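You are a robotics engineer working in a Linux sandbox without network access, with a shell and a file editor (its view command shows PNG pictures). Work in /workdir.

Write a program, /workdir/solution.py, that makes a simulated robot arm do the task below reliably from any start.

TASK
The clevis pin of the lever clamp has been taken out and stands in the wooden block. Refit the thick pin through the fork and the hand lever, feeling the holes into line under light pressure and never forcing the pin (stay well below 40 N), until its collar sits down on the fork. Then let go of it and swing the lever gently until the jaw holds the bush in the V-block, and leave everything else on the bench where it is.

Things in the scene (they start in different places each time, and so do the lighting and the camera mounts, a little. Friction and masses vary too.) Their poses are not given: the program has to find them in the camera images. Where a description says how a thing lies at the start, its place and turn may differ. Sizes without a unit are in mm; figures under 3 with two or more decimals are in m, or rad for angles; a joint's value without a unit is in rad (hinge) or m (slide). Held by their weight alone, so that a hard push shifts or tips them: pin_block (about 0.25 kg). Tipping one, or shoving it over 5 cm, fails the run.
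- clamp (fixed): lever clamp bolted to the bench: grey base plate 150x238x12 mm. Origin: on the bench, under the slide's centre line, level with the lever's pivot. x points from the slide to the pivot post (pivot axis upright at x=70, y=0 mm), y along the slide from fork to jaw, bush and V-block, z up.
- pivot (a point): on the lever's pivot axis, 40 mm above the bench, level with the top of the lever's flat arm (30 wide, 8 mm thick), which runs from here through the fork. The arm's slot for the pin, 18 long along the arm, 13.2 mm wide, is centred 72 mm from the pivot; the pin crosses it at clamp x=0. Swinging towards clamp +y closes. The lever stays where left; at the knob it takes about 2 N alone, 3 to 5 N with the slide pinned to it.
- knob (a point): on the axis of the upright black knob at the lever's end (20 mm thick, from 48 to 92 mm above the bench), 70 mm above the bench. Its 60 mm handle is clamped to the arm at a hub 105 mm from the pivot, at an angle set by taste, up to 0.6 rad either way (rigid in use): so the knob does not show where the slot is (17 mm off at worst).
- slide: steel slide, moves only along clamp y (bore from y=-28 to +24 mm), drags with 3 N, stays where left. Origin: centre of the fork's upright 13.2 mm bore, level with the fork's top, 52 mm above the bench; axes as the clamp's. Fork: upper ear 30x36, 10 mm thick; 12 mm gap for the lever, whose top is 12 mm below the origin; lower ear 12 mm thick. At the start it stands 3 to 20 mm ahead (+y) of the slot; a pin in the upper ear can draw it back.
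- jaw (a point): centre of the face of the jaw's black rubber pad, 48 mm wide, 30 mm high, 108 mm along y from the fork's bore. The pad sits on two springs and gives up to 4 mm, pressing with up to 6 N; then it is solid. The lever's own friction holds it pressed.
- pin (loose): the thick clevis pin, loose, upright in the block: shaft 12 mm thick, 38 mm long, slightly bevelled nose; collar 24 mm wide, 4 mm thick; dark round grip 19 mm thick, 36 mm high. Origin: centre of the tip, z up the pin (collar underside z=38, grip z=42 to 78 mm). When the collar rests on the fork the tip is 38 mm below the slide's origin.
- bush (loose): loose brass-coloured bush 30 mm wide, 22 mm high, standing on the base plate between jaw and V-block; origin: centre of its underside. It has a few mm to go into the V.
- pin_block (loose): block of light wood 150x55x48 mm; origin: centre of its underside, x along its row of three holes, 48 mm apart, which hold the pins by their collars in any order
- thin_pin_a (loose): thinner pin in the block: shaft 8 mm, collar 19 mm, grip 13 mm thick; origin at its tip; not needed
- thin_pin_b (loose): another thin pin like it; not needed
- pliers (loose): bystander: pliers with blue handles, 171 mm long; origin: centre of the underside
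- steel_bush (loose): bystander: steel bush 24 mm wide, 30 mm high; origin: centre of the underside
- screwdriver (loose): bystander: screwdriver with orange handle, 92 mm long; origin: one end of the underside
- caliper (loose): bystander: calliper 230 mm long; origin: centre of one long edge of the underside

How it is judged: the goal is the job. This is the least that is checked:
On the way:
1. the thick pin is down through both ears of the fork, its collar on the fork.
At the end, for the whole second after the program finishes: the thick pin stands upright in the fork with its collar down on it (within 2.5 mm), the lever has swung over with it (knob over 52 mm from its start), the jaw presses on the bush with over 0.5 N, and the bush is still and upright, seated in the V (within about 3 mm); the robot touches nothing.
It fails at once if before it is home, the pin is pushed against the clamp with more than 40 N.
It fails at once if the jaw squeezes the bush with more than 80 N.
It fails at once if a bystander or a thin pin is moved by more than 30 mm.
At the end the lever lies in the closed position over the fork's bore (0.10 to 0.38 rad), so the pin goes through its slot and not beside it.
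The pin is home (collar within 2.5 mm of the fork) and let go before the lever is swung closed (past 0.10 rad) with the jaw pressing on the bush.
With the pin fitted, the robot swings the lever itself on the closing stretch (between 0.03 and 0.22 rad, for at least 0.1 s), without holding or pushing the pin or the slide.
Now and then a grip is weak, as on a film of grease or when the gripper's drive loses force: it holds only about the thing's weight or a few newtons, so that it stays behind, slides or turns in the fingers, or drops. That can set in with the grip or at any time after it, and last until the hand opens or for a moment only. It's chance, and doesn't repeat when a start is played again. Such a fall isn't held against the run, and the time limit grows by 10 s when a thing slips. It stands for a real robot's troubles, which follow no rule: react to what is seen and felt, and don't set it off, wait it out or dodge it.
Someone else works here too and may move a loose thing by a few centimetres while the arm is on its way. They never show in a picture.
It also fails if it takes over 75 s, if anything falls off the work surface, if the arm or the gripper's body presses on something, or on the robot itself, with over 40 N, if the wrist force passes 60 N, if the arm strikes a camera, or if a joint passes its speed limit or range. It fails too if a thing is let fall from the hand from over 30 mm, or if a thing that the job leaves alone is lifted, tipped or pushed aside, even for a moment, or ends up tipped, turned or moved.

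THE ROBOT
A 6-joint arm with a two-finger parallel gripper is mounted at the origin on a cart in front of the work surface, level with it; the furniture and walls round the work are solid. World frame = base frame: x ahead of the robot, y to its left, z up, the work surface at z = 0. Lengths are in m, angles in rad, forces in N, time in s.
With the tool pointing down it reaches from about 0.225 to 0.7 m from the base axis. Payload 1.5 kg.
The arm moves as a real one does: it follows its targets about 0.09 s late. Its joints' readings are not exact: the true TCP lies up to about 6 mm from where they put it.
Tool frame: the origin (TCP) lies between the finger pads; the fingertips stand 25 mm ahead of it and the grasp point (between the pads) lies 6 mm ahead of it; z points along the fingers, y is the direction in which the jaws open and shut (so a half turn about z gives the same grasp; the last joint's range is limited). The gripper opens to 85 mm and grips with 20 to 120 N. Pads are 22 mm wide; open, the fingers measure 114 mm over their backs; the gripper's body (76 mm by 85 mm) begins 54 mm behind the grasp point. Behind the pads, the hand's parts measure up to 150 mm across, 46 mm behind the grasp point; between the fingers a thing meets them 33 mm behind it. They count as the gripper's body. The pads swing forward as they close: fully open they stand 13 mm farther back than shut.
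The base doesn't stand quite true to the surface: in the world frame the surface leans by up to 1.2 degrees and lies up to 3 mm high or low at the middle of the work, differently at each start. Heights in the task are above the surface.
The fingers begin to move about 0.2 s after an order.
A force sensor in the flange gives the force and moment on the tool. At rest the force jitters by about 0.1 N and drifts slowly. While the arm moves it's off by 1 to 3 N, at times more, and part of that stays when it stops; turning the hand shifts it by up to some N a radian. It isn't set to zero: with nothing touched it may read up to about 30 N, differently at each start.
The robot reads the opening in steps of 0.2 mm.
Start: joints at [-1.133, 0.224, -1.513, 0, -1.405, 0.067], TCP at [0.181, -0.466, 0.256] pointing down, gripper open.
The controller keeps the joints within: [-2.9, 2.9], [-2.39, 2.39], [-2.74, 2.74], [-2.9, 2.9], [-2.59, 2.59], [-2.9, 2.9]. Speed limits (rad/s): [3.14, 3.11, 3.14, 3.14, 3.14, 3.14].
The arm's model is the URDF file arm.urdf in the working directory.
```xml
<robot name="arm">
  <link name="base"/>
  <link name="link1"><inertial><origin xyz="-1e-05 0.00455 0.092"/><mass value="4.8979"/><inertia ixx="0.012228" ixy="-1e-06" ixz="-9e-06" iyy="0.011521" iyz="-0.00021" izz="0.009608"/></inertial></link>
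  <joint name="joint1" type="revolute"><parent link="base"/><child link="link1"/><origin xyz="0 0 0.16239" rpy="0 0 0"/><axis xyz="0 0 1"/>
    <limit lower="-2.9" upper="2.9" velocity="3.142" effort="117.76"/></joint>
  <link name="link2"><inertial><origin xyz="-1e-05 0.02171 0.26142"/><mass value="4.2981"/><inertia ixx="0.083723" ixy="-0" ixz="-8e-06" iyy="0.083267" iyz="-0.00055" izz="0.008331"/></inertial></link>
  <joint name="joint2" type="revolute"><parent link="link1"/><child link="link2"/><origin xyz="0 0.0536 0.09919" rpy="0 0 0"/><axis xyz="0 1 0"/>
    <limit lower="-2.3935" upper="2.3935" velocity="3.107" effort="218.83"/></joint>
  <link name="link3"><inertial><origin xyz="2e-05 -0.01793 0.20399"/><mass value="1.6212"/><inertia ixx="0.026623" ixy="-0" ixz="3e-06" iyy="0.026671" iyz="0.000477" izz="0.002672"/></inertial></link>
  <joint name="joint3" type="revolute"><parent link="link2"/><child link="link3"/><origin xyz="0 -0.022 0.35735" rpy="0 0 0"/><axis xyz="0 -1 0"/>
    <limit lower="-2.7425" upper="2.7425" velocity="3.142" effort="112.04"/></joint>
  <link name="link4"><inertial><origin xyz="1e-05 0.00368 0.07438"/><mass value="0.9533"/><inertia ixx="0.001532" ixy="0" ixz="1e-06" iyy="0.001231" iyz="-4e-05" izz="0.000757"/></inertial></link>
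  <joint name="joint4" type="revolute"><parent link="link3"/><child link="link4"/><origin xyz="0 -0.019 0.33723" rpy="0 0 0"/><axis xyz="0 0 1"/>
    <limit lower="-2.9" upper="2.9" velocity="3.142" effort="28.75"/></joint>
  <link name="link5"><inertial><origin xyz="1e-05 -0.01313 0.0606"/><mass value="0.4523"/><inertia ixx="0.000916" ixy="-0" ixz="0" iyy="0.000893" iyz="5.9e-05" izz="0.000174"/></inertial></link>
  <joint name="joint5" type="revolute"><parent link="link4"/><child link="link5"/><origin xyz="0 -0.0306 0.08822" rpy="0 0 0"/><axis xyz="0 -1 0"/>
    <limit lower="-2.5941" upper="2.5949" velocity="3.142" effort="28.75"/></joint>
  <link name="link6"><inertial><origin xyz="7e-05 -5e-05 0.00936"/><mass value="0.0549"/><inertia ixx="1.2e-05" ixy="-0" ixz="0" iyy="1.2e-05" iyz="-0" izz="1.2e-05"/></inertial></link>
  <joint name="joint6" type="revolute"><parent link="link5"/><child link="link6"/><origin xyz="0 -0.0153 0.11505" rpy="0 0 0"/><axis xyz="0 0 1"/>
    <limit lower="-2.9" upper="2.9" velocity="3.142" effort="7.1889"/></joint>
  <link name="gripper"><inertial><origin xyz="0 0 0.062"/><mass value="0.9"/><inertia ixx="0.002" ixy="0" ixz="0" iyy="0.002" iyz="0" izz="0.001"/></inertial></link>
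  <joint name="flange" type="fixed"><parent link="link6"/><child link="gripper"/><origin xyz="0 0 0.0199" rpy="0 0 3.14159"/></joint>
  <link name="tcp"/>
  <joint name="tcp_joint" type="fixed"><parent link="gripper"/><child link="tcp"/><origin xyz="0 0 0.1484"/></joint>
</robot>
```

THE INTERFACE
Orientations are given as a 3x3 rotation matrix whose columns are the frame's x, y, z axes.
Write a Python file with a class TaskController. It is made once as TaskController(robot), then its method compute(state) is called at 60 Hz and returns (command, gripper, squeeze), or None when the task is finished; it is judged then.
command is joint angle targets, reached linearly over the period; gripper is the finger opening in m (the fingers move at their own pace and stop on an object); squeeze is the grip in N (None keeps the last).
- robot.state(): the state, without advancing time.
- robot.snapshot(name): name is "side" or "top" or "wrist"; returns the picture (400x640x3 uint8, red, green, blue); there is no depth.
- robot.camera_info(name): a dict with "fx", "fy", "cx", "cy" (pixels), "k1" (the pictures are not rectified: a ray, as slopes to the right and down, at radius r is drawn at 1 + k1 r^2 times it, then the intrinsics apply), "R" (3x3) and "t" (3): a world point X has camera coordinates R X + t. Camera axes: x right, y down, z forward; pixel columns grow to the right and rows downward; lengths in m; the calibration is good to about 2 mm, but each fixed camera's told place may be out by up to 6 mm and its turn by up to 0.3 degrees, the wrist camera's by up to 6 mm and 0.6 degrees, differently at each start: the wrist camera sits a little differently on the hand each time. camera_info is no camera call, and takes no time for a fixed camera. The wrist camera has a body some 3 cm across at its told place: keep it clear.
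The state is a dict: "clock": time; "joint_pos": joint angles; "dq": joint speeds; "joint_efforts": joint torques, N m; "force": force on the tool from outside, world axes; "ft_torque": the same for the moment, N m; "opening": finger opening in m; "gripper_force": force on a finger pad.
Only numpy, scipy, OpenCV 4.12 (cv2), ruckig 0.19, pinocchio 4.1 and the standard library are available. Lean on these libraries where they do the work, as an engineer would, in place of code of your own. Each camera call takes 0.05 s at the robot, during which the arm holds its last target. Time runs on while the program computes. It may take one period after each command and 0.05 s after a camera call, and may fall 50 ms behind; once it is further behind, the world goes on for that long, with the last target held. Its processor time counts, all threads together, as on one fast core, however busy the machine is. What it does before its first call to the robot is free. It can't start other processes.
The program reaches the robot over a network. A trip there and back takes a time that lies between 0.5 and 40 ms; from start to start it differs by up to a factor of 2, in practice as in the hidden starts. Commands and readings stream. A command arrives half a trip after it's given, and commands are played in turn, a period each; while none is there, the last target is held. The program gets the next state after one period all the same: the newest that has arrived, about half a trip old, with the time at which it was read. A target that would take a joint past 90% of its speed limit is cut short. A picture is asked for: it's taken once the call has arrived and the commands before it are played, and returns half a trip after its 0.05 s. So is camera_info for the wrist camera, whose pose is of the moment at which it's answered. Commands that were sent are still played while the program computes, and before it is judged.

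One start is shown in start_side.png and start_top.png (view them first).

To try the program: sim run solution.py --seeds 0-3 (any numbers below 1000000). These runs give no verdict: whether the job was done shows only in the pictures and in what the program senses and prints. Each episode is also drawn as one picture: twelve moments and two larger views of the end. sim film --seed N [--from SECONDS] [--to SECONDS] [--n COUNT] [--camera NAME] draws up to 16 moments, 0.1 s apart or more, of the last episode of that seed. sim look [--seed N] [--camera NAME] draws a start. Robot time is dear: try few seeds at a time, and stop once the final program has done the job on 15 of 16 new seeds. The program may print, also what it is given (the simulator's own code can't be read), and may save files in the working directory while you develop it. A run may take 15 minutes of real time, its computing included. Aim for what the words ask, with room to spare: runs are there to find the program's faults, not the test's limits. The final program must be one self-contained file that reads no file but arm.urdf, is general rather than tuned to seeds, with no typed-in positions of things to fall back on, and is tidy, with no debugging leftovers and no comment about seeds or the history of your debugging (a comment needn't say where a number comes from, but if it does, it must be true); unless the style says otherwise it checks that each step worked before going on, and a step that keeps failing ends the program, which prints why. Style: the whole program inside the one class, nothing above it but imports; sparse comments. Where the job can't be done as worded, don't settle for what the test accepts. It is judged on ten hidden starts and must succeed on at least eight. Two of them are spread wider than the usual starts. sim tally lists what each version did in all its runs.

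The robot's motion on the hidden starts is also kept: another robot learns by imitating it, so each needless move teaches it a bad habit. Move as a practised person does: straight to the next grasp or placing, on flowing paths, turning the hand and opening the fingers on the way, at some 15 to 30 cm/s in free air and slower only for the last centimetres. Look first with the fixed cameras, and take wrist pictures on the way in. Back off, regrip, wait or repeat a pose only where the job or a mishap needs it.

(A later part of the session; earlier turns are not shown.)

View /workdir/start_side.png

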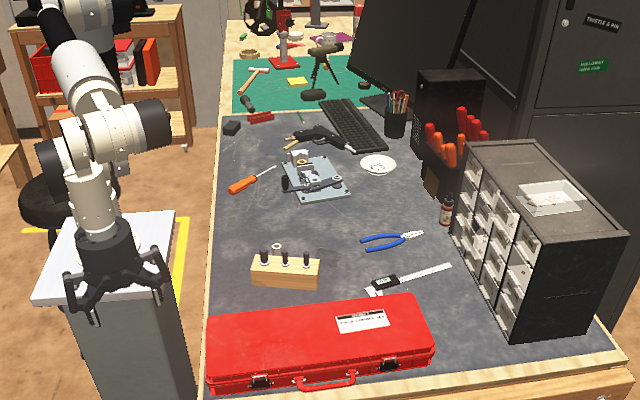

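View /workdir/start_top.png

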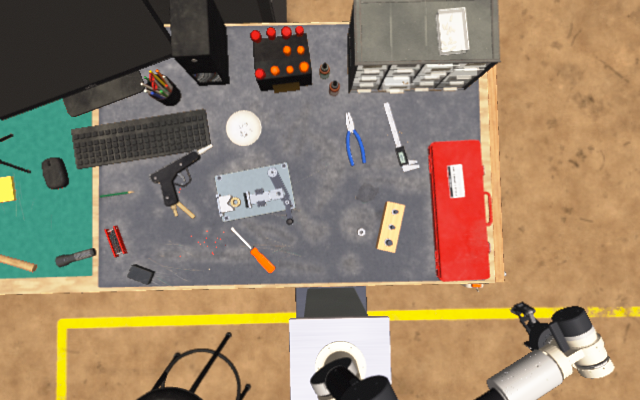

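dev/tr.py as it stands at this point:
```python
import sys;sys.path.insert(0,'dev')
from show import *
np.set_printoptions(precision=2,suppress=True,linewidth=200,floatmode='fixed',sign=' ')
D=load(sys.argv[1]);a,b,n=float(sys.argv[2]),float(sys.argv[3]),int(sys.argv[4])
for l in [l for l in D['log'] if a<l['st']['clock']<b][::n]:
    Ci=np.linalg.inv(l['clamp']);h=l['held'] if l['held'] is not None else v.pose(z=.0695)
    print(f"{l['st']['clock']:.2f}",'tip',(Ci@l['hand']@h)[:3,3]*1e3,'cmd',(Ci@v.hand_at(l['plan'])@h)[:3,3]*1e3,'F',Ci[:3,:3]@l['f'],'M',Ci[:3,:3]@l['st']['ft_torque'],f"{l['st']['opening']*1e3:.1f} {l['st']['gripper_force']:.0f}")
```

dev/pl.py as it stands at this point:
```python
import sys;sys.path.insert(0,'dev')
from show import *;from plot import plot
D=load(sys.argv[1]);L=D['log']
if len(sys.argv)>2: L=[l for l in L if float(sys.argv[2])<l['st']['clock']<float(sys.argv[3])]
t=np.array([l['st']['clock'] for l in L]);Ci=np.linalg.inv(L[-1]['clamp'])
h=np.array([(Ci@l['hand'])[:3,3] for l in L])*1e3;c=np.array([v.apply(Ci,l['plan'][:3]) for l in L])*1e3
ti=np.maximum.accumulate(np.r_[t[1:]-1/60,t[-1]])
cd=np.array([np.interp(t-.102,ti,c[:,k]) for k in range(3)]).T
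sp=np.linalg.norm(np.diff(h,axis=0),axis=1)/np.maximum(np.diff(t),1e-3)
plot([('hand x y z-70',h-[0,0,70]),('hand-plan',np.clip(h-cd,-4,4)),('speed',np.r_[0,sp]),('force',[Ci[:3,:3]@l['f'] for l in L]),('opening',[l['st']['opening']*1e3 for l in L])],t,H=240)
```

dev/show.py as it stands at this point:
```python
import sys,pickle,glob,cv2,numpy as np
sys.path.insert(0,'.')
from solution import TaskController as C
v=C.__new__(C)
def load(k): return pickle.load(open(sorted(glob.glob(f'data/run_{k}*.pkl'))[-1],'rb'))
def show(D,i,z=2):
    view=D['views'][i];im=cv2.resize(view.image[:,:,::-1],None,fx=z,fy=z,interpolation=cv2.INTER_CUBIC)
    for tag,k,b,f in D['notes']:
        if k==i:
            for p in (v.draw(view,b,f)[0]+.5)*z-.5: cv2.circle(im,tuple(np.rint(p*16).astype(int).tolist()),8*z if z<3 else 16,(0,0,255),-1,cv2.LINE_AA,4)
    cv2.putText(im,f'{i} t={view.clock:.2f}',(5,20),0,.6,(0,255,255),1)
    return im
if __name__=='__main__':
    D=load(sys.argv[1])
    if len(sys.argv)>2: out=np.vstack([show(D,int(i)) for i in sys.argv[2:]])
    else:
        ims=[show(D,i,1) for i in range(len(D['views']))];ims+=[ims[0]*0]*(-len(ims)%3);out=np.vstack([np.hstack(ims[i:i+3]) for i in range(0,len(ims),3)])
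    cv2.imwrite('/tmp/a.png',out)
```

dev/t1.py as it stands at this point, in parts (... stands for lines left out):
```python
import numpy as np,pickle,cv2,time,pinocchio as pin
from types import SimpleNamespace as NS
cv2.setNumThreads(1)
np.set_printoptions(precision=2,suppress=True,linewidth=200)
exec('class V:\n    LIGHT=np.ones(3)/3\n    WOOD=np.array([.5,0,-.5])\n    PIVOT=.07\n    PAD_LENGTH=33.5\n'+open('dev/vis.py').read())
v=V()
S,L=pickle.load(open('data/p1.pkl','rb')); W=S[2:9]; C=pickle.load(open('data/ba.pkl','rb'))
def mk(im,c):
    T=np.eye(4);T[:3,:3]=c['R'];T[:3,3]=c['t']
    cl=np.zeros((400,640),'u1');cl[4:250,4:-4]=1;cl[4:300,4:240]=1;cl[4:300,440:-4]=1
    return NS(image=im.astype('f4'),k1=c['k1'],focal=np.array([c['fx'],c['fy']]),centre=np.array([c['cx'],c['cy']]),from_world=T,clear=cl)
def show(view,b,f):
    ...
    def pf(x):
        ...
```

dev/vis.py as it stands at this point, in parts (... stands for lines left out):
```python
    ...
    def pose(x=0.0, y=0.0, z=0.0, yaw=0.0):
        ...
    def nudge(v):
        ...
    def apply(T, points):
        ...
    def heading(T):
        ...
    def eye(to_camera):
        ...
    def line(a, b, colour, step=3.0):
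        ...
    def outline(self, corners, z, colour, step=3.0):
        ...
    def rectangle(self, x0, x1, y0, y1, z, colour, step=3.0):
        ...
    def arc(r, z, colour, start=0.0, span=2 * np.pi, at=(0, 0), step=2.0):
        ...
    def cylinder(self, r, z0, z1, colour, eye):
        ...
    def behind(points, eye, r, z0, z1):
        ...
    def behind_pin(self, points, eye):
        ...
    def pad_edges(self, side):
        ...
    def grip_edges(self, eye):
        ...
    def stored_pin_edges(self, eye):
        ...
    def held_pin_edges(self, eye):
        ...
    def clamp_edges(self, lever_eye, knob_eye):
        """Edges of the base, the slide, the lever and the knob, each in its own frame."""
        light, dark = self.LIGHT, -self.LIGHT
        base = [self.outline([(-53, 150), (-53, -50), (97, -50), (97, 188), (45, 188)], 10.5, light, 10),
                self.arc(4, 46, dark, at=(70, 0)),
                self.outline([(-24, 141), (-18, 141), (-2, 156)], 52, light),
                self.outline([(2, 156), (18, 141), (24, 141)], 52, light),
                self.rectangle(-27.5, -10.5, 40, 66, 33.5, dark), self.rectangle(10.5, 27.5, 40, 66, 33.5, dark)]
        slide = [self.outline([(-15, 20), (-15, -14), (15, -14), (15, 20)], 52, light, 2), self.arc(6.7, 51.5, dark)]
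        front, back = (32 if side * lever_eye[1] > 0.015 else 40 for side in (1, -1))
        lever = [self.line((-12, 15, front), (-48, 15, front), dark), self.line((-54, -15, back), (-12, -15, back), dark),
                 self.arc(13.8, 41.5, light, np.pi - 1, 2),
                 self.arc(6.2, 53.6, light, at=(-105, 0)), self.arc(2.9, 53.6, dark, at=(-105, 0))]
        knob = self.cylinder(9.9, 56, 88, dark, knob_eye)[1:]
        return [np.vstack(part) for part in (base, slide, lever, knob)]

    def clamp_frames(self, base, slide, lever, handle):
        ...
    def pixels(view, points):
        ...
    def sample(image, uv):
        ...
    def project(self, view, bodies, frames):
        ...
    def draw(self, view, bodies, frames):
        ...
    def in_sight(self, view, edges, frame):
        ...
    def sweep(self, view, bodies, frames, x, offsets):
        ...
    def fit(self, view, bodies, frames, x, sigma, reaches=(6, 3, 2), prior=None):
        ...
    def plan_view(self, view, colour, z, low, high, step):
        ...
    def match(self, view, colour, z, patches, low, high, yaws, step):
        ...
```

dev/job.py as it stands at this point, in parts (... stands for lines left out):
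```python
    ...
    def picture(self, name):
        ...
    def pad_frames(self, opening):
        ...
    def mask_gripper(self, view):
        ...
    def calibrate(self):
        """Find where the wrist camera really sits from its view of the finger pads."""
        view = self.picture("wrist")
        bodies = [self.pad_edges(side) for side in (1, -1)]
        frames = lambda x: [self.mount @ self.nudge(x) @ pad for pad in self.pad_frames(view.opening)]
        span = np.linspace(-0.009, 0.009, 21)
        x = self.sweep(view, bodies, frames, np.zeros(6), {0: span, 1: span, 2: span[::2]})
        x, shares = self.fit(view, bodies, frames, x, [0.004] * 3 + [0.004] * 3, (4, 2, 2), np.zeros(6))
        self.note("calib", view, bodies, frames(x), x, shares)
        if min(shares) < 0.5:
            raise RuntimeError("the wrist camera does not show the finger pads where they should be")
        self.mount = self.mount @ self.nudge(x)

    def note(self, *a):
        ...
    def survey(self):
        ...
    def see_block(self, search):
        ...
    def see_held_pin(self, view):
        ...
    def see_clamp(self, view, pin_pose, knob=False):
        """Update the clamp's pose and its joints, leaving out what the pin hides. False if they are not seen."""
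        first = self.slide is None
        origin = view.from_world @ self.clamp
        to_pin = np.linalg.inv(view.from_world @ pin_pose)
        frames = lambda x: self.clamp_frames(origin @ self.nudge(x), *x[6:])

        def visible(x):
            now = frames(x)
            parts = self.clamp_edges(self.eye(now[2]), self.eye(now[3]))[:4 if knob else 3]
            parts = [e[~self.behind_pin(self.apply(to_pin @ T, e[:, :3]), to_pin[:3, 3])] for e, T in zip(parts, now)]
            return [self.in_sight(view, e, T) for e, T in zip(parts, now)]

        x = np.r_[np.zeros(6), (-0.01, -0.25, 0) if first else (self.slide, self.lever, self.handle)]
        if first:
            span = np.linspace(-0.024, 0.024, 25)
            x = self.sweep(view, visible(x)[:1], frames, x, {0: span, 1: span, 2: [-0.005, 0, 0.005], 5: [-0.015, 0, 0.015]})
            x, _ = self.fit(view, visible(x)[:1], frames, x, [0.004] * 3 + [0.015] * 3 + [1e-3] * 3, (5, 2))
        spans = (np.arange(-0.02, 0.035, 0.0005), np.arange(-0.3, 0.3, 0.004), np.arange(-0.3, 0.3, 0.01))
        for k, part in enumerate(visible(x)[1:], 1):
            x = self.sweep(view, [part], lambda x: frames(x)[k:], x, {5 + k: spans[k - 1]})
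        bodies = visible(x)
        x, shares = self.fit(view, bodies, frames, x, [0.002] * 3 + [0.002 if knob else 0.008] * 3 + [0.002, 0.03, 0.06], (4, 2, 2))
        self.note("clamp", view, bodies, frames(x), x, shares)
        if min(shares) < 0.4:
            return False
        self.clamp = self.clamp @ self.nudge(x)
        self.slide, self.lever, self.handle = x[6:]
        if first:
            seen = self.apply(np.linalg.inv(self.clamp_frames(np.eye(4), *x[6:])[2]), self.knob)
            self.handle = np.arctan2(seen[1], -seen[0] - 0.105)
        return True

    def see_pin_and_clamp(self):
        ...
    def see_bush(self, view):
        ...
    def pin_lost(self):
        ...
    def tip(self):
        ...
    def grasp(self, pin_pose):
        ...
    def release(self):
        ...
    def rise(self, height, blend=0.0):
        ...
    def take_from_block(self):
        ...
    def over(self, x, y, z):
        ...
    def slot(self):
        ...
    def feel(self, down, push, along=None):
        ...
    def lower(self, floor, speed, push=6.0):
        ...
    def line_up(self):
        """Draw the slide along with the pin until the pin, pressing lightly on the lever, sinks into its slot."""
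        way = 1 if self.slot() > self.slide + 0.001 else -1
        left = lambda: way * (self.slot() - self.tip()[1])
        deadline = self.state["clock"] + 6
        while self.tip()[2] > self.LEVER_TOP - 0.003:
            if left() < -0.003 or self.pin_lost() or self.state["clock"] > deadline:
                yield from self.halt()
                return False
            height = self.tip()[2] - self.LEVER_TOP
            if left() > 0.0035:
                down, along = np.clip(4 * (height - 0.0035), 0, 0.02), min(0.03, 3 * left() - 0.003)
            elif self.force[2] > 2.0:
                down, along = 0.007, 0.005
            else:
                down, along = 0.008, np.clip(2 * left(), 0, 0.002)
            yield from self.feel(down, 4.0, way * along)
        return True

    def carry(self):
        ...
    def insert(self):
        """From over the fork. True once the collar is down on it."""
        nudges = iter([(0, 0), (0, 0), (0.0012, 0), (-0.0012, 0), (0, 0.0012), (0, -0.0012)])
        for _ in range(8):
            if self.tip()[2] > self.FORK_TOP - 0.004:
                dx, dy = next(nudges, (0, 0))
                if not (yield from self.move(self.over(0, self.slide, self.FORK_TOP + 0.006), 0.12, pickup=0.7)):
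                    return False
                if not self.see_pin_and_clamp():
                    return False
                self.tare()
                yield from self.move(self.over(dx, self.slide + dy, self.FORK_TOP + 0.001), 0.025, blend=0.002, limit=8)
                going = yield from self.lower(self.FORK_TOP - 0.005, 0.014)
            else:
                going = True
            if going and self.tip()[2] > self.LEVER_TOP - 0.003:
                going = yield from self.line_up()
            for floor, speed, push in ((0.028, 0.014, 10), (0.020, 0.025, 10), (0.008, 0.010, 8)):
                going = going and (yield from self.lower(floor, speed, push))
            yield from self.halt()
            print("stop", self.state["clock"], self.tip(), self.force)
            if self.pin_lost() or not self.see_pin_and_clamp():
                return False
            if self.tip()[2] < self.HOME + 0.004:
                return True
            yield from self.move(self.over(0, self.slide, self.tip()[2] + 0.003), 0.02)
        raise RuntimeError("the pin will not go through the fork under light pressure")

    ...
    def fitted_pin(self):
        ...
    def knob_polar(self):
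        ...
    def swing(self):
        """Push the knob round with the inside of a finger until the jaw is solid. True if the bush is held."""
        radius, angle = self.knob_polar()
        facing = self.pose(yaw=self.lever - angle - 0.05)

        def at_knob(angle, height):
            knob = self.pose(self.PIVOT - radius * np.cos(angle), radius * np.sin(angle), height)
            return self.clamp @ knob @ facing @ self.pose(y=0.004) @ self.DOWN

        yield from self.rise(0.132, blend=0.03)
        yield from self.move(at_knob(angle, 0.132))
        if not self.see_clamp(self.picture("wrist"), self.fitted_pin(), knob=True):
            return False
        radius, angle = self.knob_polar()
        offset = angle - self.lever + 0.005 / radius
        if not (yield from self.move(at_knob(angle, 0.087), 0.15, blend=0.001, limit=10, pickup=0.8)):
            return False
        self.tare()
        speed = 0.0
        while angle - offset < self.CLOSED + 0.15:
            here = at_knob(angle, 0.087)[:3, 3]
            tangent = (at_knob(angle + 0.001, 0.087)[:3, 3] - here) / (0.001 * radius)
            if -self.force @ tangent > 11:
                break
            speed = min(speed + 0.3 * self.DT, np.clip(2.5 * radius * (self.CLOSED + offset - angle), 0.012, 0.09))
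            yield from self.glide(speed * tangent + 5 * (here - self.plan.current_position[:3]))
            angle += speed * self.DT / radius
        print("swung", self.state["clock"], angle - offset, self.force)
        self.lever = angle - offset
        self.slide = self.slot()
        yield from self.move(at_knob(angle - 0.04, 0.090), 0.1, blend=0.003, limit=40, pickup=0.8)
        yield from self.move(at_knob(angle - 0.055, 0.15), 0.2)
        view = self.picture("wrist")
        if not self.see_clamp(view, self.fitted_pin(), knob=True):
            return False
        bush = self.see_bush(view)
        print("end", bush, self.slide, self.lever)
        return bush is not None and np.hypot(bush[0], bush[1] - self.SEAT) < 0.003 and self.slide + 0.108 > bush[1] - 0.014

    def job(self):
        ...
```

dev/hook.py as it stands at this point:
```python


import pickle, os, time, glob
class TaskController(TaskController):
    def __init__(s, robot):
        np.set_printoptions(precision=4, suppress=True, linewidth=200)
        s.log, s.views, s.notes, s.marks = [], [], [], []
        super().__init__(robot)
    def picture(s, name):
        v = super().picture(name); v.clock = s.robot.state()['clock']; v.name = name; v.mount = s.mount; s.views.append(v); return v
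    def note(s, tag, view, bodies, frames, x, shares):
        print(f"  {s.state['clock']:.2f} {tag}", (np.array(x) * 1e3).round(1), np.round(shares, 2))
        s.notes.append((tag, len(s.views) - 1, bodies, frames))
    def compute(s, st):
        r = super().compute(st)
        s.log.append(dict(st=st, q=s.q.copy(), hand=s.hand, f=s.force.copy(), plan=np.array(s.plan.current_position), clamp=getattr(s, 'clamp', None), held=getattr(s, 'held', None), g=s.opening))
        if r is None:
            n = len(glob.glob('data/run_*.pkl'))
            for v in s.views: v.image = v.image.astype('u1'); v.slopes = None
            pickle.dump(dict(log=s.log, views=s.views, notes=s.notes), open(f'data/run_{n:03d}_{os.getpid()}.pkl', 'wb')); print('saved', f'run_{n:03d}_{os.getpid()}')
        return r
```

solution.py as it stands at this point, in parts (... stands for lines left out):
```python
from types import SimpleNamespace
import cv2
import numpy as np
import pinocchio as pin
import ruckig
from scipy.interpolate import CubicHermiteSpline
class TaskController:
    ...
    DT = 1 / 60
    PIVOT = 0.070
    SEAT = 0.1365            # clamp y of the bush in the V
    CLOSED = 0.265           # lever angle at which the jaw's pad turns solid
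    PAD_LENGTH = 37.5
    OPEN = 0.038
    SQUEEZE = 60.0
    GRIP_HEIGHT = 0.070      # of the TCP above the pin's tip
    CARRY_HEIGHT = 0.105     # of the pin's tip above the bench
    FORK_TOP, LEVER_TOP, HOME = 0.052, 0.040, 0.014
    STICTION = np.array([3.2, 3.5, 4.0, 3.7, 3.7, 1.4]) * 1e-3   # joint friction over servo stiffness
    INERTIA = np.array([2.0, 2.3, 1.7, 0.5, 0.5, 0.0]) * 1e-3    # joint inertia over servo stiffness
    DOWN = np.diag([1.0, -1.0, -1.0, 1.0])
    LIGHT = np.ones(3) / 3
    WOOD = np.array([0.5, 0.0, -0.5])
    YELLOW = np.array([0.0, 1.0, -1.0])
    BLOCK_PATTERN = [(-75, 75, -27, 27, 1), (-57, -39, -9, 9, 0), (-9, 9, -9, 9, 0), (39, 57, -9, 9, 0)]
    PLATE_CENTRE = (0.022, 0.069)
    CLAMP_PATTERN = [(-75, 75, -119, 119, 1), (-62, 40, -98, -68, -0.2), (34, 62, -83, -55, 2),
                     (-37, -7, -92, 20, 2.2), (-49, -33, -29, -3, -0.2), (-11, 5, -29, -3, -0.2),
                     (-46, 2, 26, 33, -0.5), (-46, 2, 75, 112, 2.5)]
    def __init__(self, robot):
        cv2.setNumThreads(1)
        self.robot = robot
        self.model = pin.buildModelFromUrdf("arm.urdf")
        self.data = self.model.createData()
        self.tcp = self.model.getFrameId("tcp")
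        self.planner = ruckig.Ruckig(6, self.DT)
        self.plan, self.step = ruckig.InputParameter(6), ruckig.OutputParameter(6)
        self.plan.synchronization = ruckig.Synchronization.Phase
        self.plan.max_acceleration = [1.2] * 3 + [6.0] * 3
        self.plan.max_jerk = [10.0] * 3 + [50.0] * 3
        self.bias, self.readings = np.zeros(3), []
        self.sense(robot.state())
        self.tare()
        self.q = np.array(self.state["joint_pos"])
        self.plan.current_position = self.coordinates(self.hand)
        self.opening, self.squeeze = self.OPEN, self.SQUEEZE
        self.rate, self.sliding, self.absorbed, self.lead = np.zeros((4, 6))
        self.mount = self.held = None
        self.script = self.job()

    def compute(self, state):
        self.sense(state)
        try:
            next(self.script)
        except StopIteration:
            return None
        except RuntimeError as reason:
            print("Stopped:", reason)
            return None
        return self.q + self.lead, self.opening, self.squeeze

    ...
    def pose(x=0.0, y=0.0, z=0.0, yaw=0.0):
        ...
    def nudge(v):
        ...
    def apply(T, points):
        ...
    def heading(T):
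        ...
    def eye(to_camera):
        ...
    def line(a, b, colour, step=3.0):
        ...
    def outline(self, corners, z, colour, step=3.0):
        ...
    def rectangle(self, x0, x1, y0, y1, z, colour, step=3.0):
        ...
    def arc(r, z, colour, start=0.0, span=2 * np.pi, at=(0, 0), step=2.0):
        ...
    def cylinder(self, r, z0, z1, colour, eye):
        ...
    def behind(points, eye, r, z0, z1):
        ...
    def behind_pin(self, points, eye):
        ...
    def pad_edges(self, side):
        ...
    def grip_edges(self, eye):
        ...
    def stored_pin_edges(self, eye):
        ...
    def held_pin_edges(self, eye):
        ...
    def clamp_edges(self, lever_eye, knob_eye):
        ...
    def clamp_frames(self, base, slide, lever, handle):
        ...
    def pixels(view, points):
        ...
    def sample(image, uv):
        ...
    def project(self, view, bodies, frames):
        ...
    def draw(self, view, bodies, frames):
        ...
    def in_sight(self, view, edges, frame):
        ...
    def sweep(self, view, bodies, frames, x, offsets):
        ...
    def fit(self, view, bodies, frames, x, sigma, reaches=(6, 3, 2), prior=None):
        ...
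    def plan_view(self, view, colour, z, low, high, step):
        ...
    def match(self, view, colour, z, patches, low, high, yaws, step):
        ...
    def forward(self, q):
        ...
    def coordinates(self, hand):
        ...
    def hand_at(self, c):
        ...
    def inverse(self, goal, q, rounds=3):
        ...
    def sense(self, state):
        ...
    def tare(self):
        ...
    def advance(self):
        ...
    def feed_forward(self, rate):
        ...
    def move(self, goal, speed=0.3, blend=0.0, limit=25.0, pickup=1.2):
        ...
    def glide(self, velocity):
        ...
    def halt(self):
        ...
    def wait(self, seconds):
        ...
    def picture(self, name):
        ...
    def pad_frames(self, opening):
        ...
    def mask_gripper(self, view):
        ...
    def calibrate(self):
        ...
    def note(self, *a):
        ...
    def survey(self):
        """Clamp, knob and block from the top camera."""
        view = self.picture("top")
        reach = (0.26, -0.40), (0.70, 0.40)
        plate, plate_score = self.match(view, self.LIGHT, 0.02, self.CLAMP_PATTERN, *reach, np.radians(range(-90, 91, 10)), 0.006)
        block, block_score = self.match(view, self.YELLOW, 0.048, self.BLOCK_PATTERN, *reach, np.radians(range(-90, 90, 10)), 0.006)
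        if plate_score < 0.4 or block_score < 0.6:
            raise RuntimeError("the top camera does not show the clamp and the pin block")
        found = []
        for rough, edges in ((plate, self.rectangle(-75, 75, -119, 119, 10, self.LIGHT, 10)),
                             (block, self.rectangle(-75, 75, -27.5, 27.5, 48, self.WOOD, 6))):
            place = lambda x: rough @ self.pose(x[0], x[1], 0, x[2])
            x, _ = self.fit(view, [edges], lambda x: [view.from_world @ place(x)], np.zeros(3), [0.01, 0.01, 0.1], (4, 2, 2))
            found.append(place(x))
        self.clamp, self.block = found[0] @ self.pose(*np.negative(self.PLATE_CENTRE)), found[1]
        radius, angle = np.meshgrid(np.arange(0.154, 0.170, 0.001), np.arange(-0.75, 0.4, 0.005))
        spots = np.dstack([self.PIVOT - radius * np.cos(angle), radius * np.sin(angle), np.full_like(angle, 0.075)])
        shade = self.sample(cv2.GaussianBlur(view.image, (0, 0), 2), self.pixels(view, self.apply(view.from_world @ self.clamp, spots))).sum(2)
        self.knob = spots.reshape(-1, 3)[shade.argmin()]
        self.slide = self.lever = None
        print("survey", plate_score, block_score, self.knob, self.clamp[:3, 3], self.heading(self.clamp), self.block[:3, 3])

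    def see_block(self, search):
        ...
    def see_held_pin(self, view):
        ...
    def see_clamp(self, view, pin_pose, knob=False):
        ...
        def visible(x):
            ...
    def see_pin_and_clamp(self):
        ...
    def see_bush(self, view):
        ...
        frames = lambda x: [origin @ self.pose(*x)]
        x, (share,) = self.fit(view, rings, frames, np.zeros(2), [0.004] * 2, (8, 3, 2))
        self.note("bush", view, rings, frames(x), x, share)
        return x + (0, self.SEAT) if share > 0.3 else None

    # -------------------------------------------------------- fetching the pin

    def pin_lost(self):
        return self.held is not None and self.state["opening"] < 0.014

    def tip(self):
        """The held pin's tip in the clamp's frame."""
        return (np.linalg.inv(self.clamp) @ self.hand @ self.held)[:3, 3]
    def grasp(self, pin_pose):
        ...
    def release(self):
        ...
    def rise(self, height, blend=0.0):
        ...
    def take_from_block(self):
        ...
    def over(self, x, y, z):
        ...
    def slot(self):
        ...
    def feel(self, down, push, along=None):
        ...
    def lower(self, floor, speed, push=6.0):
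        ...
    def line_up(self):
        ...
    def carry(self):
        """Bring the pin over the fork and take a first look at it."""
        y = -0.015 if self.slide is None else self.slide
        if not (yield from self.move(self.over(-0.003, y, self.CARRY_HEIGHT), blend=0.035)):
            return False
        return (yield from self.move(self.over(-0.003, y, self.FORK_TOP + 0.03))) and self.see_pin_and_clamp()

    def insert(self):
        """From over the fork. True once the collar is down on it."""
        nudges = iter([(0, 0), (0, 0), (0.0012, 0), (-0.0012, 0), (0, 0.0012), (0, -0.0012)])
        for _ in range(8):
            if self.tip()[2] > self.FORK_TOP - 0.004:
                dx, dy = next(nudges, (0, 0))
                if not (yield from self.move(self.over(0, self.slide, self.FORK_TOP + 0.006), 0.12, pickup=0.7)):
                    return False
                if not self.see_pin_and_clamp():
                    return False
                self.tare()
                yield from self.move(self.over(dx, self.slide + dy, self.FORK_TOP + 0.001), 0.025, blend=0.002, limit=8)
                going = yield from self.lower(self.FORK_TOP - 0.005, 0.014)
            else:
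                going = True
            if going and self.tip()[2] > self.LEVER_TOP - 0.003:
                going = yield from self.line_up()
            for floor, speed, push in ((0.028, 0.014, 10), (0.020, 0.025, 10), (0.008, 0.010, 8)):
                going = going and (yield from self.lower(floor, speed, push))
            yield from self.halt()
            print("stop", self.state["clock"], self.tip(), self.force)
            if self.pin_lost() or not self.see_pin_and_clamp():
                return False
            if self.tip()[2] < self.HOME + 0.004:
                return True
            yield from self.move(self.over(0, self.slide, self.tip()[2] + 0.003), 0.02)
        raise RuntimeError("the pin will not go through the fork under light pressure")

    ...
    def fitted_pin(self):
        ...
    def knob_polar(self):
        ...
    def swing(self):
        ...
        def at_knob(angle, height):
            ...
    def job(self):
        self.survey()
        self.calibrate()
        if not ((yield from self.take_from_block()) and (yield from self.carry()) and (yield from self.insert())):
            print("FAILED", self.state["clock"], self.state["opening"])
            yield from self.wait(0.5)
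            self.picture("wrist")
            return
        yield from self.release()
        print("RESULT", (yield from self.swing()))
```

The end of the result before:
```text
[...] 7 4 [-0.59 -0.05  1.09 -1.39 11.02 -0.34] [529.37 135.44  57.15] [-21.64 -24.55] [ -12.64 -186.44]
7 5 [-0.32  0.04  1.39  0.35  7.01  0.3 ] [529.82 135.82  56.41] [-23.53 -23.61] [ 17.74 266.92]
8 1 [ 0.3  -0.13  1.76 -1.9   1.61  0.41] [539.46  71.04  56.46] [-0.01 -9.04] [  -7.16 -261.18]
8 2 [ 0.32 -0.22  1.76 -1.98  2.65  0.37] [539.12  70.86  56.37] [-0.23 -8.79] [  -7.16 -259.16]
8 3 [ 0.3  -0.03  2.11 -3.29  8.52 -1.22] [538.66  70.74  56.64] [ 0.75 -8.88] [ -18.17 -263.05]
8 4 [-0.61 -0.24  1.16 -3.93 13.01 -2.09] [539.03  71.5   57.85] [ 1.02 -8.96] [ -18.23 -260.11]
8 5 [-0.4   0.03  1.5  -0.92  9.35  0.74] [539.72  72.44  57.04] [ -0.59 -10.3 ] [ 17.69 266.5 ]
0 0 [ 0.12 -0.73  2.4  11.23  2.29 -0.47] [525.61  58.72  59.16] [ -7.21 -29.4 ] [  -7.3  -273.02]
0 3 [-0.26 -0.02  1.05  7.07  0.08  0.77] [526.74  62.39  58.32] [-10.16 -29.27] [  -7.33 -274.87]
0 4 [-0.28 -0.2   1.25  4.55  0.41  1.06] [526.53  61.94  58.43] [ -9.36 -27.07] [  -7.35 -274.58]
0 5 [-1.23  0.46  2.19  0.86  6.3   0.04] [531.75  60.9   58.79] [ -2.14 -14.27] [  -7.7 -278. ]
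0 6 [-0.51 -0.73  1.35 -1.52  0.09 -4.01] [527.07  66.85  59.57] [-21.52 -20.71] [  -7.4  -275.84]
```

```bash
cd /workdir; cat > dev/sub.py <<'E'
def sub(f,*pairs):
    s=open(f).read()
    for a,b in zip(pairs[::2],pairs[1::2]):
        assert a in s,a
        s=s.replace(a,b)
    open(f,'w').write(s)
def between(f,a,b,new):
    s=open(f).read();i=s.index(a);j=s.index(b,i) if b else len(s)
    open(f,'w').write(s[:i]+new+s[j:])
E
python3 - <<'E'
import sys;sys.path.insert(0,'dev')
from sub import *
between('dev/vis.py',"        base = [self.outline","        knob = self.cyl",'''        base = [self.outline([(-52.4, 150), (-52.4, -49.5), (96.5, -49.5), (96.5, 187.6), (45, 187.6)], 10, light, 10),
                self.arc(3.95, 46, dark, at=(70, 0)),
                self.outline([(-24, 140.8), (-17, 140.8), (-2, 155.8)], 51.2, light),
                self.outline([(2, 155.8), (17, 140.8), (24, 140.8)], 51.2, light),
                self.rectangle(-27.8, -10.2, 39.7, 66.4, 32.6, dark), self.rectangle(10.2, 27.8, 39.7, 66.4, 32.6, dark)]
        slide = [self.outline([(-15, 20), (-15, -14), (15, -14), (15, 20)], 52, light, 2), self.arc(6.6, 50.9, dark)]
        front, back = (32 if side * lever_eye[1] > 0.015 else 40 for side in (1, -1))
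        lever = [self.line((-12, 15, front), (-48, 15, front), dark), self.line((-54, -15, back), (-12, -15, back), dark),
                 self.arc(14.5, 41.2, light, np.pi - 1, 2),
                 self.arc(6.2, 52.9, light, at=(-105, 0)), self.arc(2.95, 52.9, dark, at=(-105, 0))]
''')
sub('dev/job.py',"[0.004] * 3 + [0.004] * 3","[0.004, 0.004, 0.004, 0.004, 0.001, 0.004]",
"spans = (np.arange(-0.02, 0.035, 0.0005), ","spans = (np.arange(-0.02, 0.035, 0.0005) if first else np.arange(-0.005, 0.005, 0.0005),\n                 ",
"height - 0.0035","height - 0.002",
"            print(\"stop\"","            if self.tip()[2] < self.FORK_TOP - 0.004:\n                self.slide = self.tip()[1]\n            print(\"stop\"",
"        facing = self.pose(yaw=self.lever - angle - 0.05)\n","        middle = angle - self.lever + 0.05\n",
"return self.clamp @ knob @ facing @ self.pose(y=0.004) @ self.DOWN","rolled = 0.010 * (middle - angle)\n            return self.clamp @ knob @ self.pose(yaw=-middle) @ self.pose(rolled, 0.004) @ self.DOWN",
"        self.lever = angle - offset\n","        self.lever = angle - offset - 0.035\n",
"self.CLOSED + offset - angle","self.CLOSED + 0.02 + offset - angle")
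E
python3 dev/tr.py 004 3.4 6 4 | cut -c1-200; python3 dev/pl.py 004
```

View /tmp/a.png

```text
3.41 tip [  42.84 -272.46   10.18] cmd [  43.12 -272.30   10.49] F [ 0.03 -0.09  0.27] M [-0.00 -0.05 -0.01] 38.0 0
3.48 tip [  42.97 -272.49   10.18] cmd [  43.12 -272.30   10.49] F [ 0.16  0.13  0.29] M [ 0.01 -0.08 -0.01] 38.0 0
3.54 tip [  42.98 -272.49   10.18] cmd [  43.12 -272.30   10.49] F [ 0.11  0.13  0.26] M [-0.01 -0.05 -0.01] 32.0 0
3.61 tip [  42.98 -272.49   10.18] cmd [  43.12 -272.30   10.49] F [ 0.10 -0.07  0.21] M [-0.01 -0.07 -0.00] 22.2 0
3.67 tip [  43.12 -272.55   10.34] cmd [  43.12 -272.30   10.49] F [ 0.49 -0.34  8.20] M [-0.08 -0.18 -0.01] 17.5 59
3.74 tip [  43.22 -272.52    9.99] cmd [  43.21 -272.27   10.63] F [ 0.51 -0.20  6.84] M [-0.08 -0.14 -0.01] 17.5 59
3.81 tip [  43.22 -272.52    9.99] cmd [  43.12 -272.26   13.67] F [ 0.46 -0.30  5.53] M [-0.07 -0.17 -0.01] 17.5 59
3.88 tip [  43.03 -272.44   10.60] cmd [  42.94 -272.26   19.81] F [-0.04  0.36 -3.99] M [-0.01 -0.11 -0.00] 17.5 59
3.94 tip [  41.73 -272.05   14.66] cmd [  42.67 -272.24   29.07] F [ 0.14  0.81 -2.99] M [ 0.01 -0.02 -0.03] 17.5 58
4.01 tip [  42.09 -272.13   22.83] cmd [  42.31 -272.23   41.25] F [ 0.49 -0.48 -2.51] M [-0.01 -0.06 -0.02] 17.5 58
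4.08 tip [  42.57 -272.24   33.82] cmd [  41.92 -272.21   54.56] F [ 0.00 -0.60 -1.86] M [-0.00 -0.08 -0.02] 17.5 58
4.14 tip [  42.65 -272.23   46.43] cmd [  41.53 -272.19   67.89] F [ 0.69  0.05 -2.23] M [ 0.02 -0.06 -0.03] 17.5 58
4.21 tip [  42.34 -272.12   59.43] cmd [  40.60 -271.66   80.72] F [ 1.10  0.60 -1.64] M [ 0.00 -0.06 -0.01] 17.5 58
4.28 tip [  41.72 -271.92   72.52] cmd [  37.81 -268.06   90.59] F [ 0.88 -0.18 -0.64] M [ 0.00 -0.07 -0.02] 17.5 58
4.34 tip [  39.56 -270.36   84.02] cmd [  34.80 -259.37   95.49] F [-0.22 -1.55 -0.92] M [-0.07 -0.01 -0.02] 17.5 58
4.41 tip [  37.75 -265.00   92.90] cmd [  32.06 -245.38   96.90] F [-0.14 -0.61  0.36] M [-0.10 -0.09 -0.03] 17.5 58
4.47 tip [  35.85 -254.82   97.20] cmd [  29.53 -227.28   97.47] F [-0.17 -0.29  0.83] M [-0.10 -0.08 -0.02] 17.5 58
4.54 tip [  32.49 -239.76   98.63] cmd [  27.07 -207.83   98.04] F [-0.58  0.75 -0.36] M [-0.04 -0.05 -0.01] 17.5 58
4.61 tip [  29.20 -221.89   99.30] cmd [  24.61 -188.34   98.61] F [ 0.30  0.30 -0.10] M [-0.02 -0.06 -0.00] 17.5 58
4.67 tip [  27.01 -203.04   99.89] cmd [  22.15 -168.84   99.19] F [ 0.61  0.28 -0.05] M [-0.03 -0.07  0.00] 17.5 58
4.74 tip [  24.66 -183.59  100.51] cmd [  19.69 -149.35   99.76] F [ 0.14  0.72 -1.16] M [-0.00 -0.08 -0.00] 17.5 58
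4.81 tip [  22.25 -164.00  101.13] cmd [  17.23 -129.86  100.33] F [ 0.05  0.22 -1.50] M [ 0.00 -0.08 -0.01] 17.5 58
4.88 tip [  19.84 -144.44  101.75] cmd [  14.77 -110.36  100.90] F [ 0.42  1.46 -1.13] M [ 0.01 -0.07 -0.01] 17.5 58
4.94 tip [  17.38 -124.90  102.36] cmd [ 12.31 -90.87 101.48] F [-0.34 -0.01 -0.96] M [-0.00 -0.08  0.00] 17.5 58
5.01 tip [  15.09 -105.39  102.96] cmd [  9.85 -71.38 102.05] F [ 0.13 -0.41  0.16] M [ 0.01 -0.10 -0.00] 17.5 58
5.08 tip [ 13.03 -85.86 103.57] cmd [  7.38 -52.17 102.62] F [ 1.21 -1.17  0.55] M [-0.00 -0.09 -0.01] 17.5 58
5.14 tip [ 10.64 -66.46 104.18] cmd [  5.01 -35.46 102.99] F [ 0.52 -0.08  0.43] M [ 0.02 -0.08 -0.01] 17.5 58
5.21 tip [  7.97 -48.53 104.71] cmd [  3.57 -23.69 101.12] F [-0.68  0.41  0.75] M [ 0.06 -0.07  0.01] 18.6 14
5.28 tip [  5.88 -34.07 104.14] cmd [  2.02 -17.24  95.60] F [ 0.95  0.40  0.01] M [ 0.10 -0.13  0.00] 18.7 6
5.34 tip [  3.57 -24.16 101.49] cmd [  0.25 -15.26  88.79] F [-0.27  0.79  1.10] M [ 0.10 -0.08  0.01] 18.7 6
5.41 tip [  2.60 -18.63  96.26] cmd [ -1.62 -15.07  83.65] F [ 0.13  0.92  0.75] M [ 0.07 -0.11  0.02] 17.5 43
5.47 tip [  1.14 -16.28  90.42] cmd [ -2.92 -15.00  82.06] F [-0.01  0.67 -0.46] M [ 0.03 -0.10  0.01] 17.3 60
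5.67 tip [ -5.83 -18.28  84.35] cmd [ -6.89 -18.81  81.43] F [-0.16  0.18 -0.13] M [-0.02 -0.10  0.02] 17.3 60
5.73 tip [ -5.72 -17.92  84.24] cmd [ -6.42 -18.04  79.84] F [ 0.18  0.13  0.75] M [ 0.01 -0.09  0.01] 17.3 60
5.80 tip [ -5.92 -17.53  82.64] cmd [ -5.06 -15.81  75.19] F [ 0.09 -0.36  0.62] M [-0.01 -0.10  0.01] 17.3 60
5.87 tip [ -5.92 -16.38  77.86] cmd [ -3.04 -12.52  68.33] F [-0.35  0.25  0.43] M [-0.03 -0.09  0.00] 17.3 60
5.93 tip [ -4.97 -14.03  71.20] cmd [-1.20 -9.51 62.08] F [-0.72  0.68  0.08] M [-0.02 -0.10  0.02] 17.3 60
```

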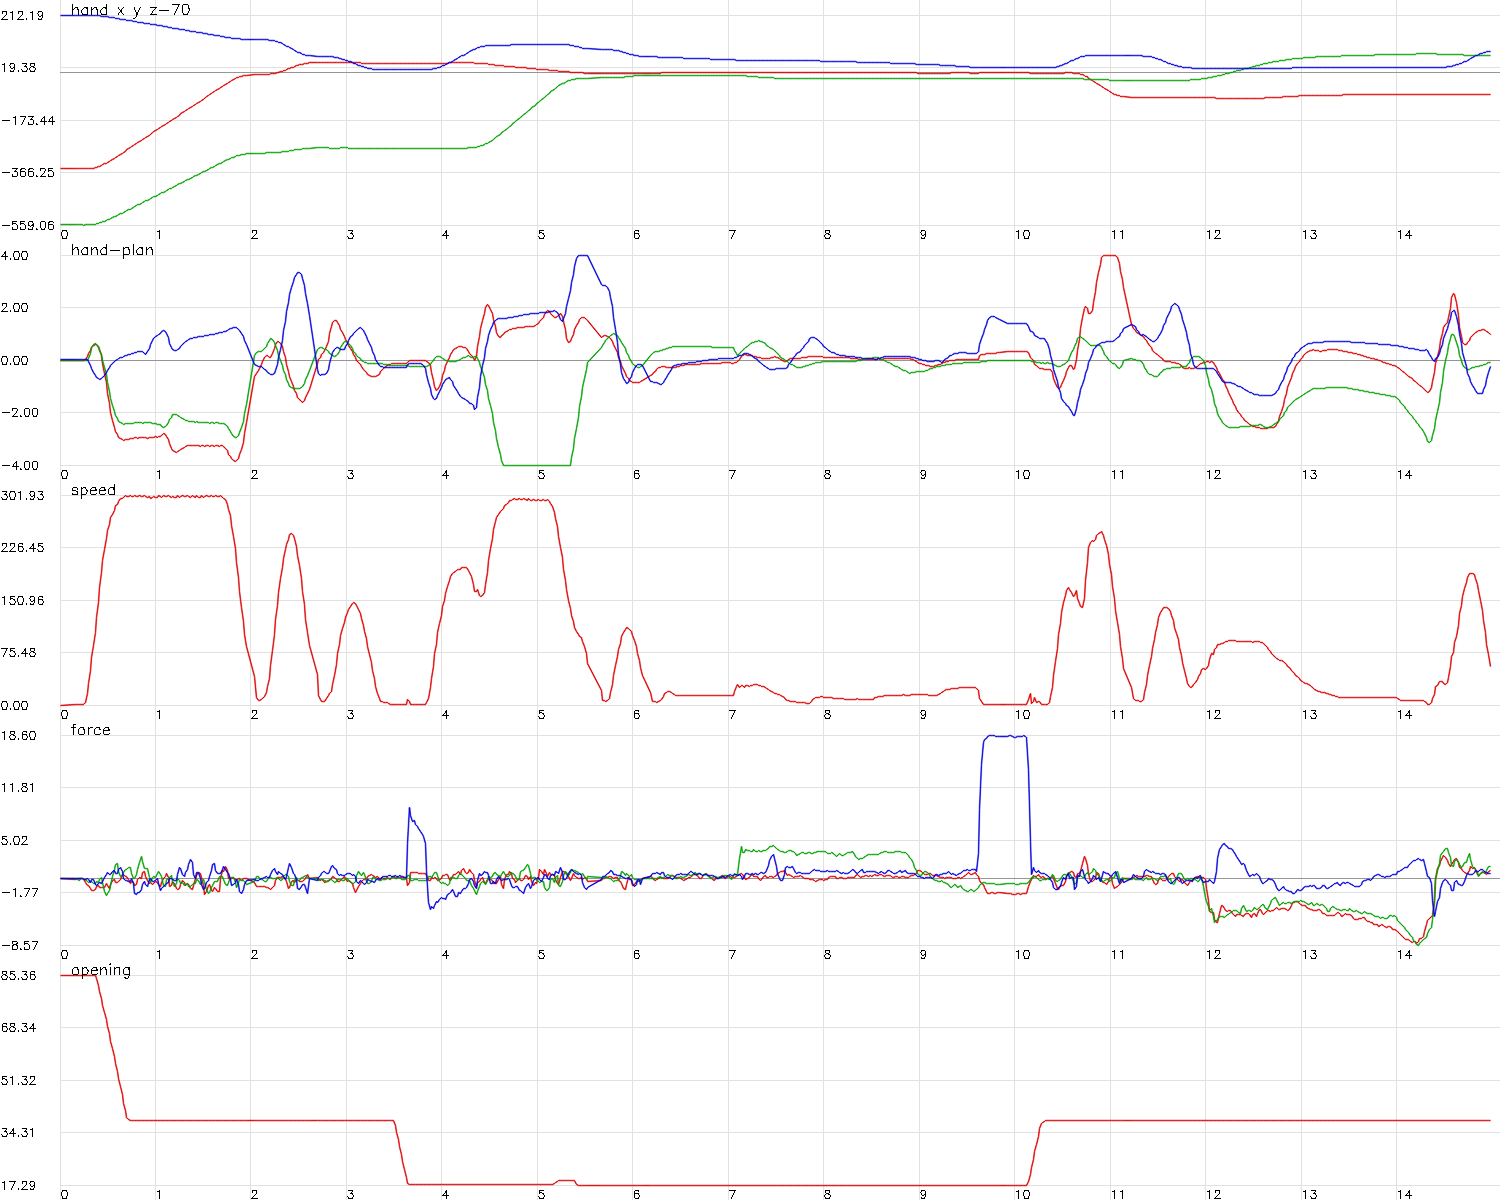

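```bash
cd /workdir; python3 - <<'E'
import sys;sys.path.insert(0,'dev')
from sub import *
sub('dev/job.py',"self.FORK_TOP + 0.03)","self.FORK_TOP + 0.038)","self.FORK_TOP + 0.006), 0.12, pickup=0.7","self.FORK_TOP + 0.008), 0.12, limit=10, pickup=0.7",
"((0.028, 0.014, 10), (0.020, 0.025, 10), (0.008, 0.010, 8))","((0.028, 0.015, 9), (0.0195, 0.022, 9), (0.006, 0.008, 6))",
'''        view = self.picture("top")
''','''        view = self.overview = self.picture("top")
''')
sub('dev/head.py',"        self.opening, self.squeeze","        self.rest = self.hand\n        self.opening, self.squeeze")
between('dev/job.py','            yield from self.wait(0.5)','        yield from self.release()\n        print("RES','''            yield from self.release()
            yield from self.move(self.rest)
            yield from self.wait(0.1)
            spots = self.new_things()
            print(spots)
            yield from self.move(self.pose(spots[0][0] - 0.045, spots[0][1], 0.14) @ self.DOWN)
            yield from self.wait(0.1)
            self.picture("wrist")
            return
''')
sub('dev/job.py',"    def pin_lost(self):",'''    def new_things(self):
        """Where the top camera shows something that was not there at the start, largest first."""
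        low, high, step = np.array([0.24, -0.40]), np.array([0.76, 0.45]), 0.003
        views = self.overview, self.picture("top")
        before, after = (self.plan_view(v, self.LIGHT, 0.012, low, high, step) for v in views)
        wood = np.any([self.plan_view(v, self.YELLOW, 0.012, low, high, step) > 40 for v in views], axis=0)
        changed = np.abs(after * np.median(before) / np.median(after) - before) > 18
        changed &= cv2.dilate(wood.astype(np.uint8), np.ones((3, 3))) == 0
        blobs = cv2.morphologyEx(changed.astype(np.uint8), cv2.MORPH_CLOSE, np.ones((5, 5)))
        _, _, stats, centres = cv2.connectedComponentsWithStats(blobs)
        print(stats[1:, 4])
        return [low + step * centres[k, ::-1] for k in np.argsort(-stats[:, 4])[1:] if stats[k, 4] > 15]

    def pin_lost(self):''')
E
cat > dev/drop.py <<'E'


class TaskController(TaskController):
    """Dev only: opens the fingers once at a chosen point."""
    fired = None
    def compute(s, st):
        r = super().compute(st)
        if r is None: return r
        if s.fired is None and s.held is not None:
            u = (s.pin[0, 3] * 7919.0) % 1
            a, b, h = s.pin[:2, 3], s.clamp[:2, 3], s.hand[:2, 3]
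            frac = (h - a) @ (b - a) / ((b - a) @ (b - a)); z = s.tip()[2]
            if MODE == 'carry' and frac > 0.1 + 0.6 * u or MODE == 'block' and z > 0.016 or MODE == 'ear' and s.slide is not None and z < 0.046 - 0.014 * (u > 0.6) or MODE == 'hover' and s.slide is not None and z < 0.056:
                s.fired = st['clock']; print('DROP', MODE, round(frac, 2), st['clock'])
        if s.fired is not None and st['clock'] < s.fired + 0.3: return r[0], 0.0205, r[2]
        return r
E
cat > dev/godrop.sh <<'E'
cat dev/head.py dev/vis.py dev/motion.py dev/job.py > solution.py; (cat solution.py dev/hook.py dev/drop.py; echo "MODE='$2'") > dev/rundrop.py; sim run dev/rundrop.py --seeds $1
E
sh dev/godrop.sh 8-11 carry | grep -v "block \[\|drawn\|survey\|calib"; python3 - <<'E'
import sys;sys.path.insert(0,'dev')
from show import *
R=[]
for f in sorted(glob.glob('data/run_*'))[-4:]:
    D=pickle.load(open(f,'rb'));V=D['views'];R.append(np.hstack([cv2.resize(V[-2].image[100:300,160:480,::-1],None,fx=2,fy=2),V[-1].image[:,:,::-1]]))
cv2.imwrite('/tmp/a.png',np.vstack(R))
E
```

View /tmp/a.png

```text
seed 8: ran (12.95 s)
  peaks (forces smoothed over 0.04 s; joint_speed as a share of its limit): {'wrist_N': 8.04, 'joint_speed': 0.27}
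  printed:
    DROP carry 0.33 4.95
      5.52 held [   6.5   -0.2  -12.5 -394. ] [0.31 0.15]
    FAILED 5.5167 0.015834
    [  2 175]
    [array([0.5091, 0.1817])]
    saved run_011_2353
seed 9: ran (12.45 s)
  peaks (forces smoothed over 0.04 s; joint_speed as a share of its limit): {'wrist_N': 7.56, 'joint_speed': 0.24}
  printed:
    DROP carry 0.44 4.8667
    FAILED 5.6 0.0
    [  1   1   2   1 148]
    [array([ 0.5524, -0.0106])]
    saved run_012_2362
seed 10: ran (12.27 s)
  peaks (forces smoothed over 0.04 s; joint_speed as a share of its limit): {'wrist_N': 7.46, 'joint_speed': 0.27}
  printed:
    DROP carry 0.49 4.9
    FAILED 5.5667 0.001274
    [82  2  1]
    [array([ 0.5339, -0.0499])]
    saved run_009_2358
seed 11: ran (11.82 s)
  peaks (forces smoothed over 0.04 s; joint_speed as a share of its limit): {'wrist_N': 3.77, 'joint_speed': 0.3}
  printed:
    DROP carry 0.62 4.85
      5.27 held [ -2.7   0.4 -10.8 179.9] [0.43 0.23]
    FAILED 5.2667 0.020566
    [141]
    [array([ 0.4303, -0.0383])]
    saved run_010_2356
4 run
```

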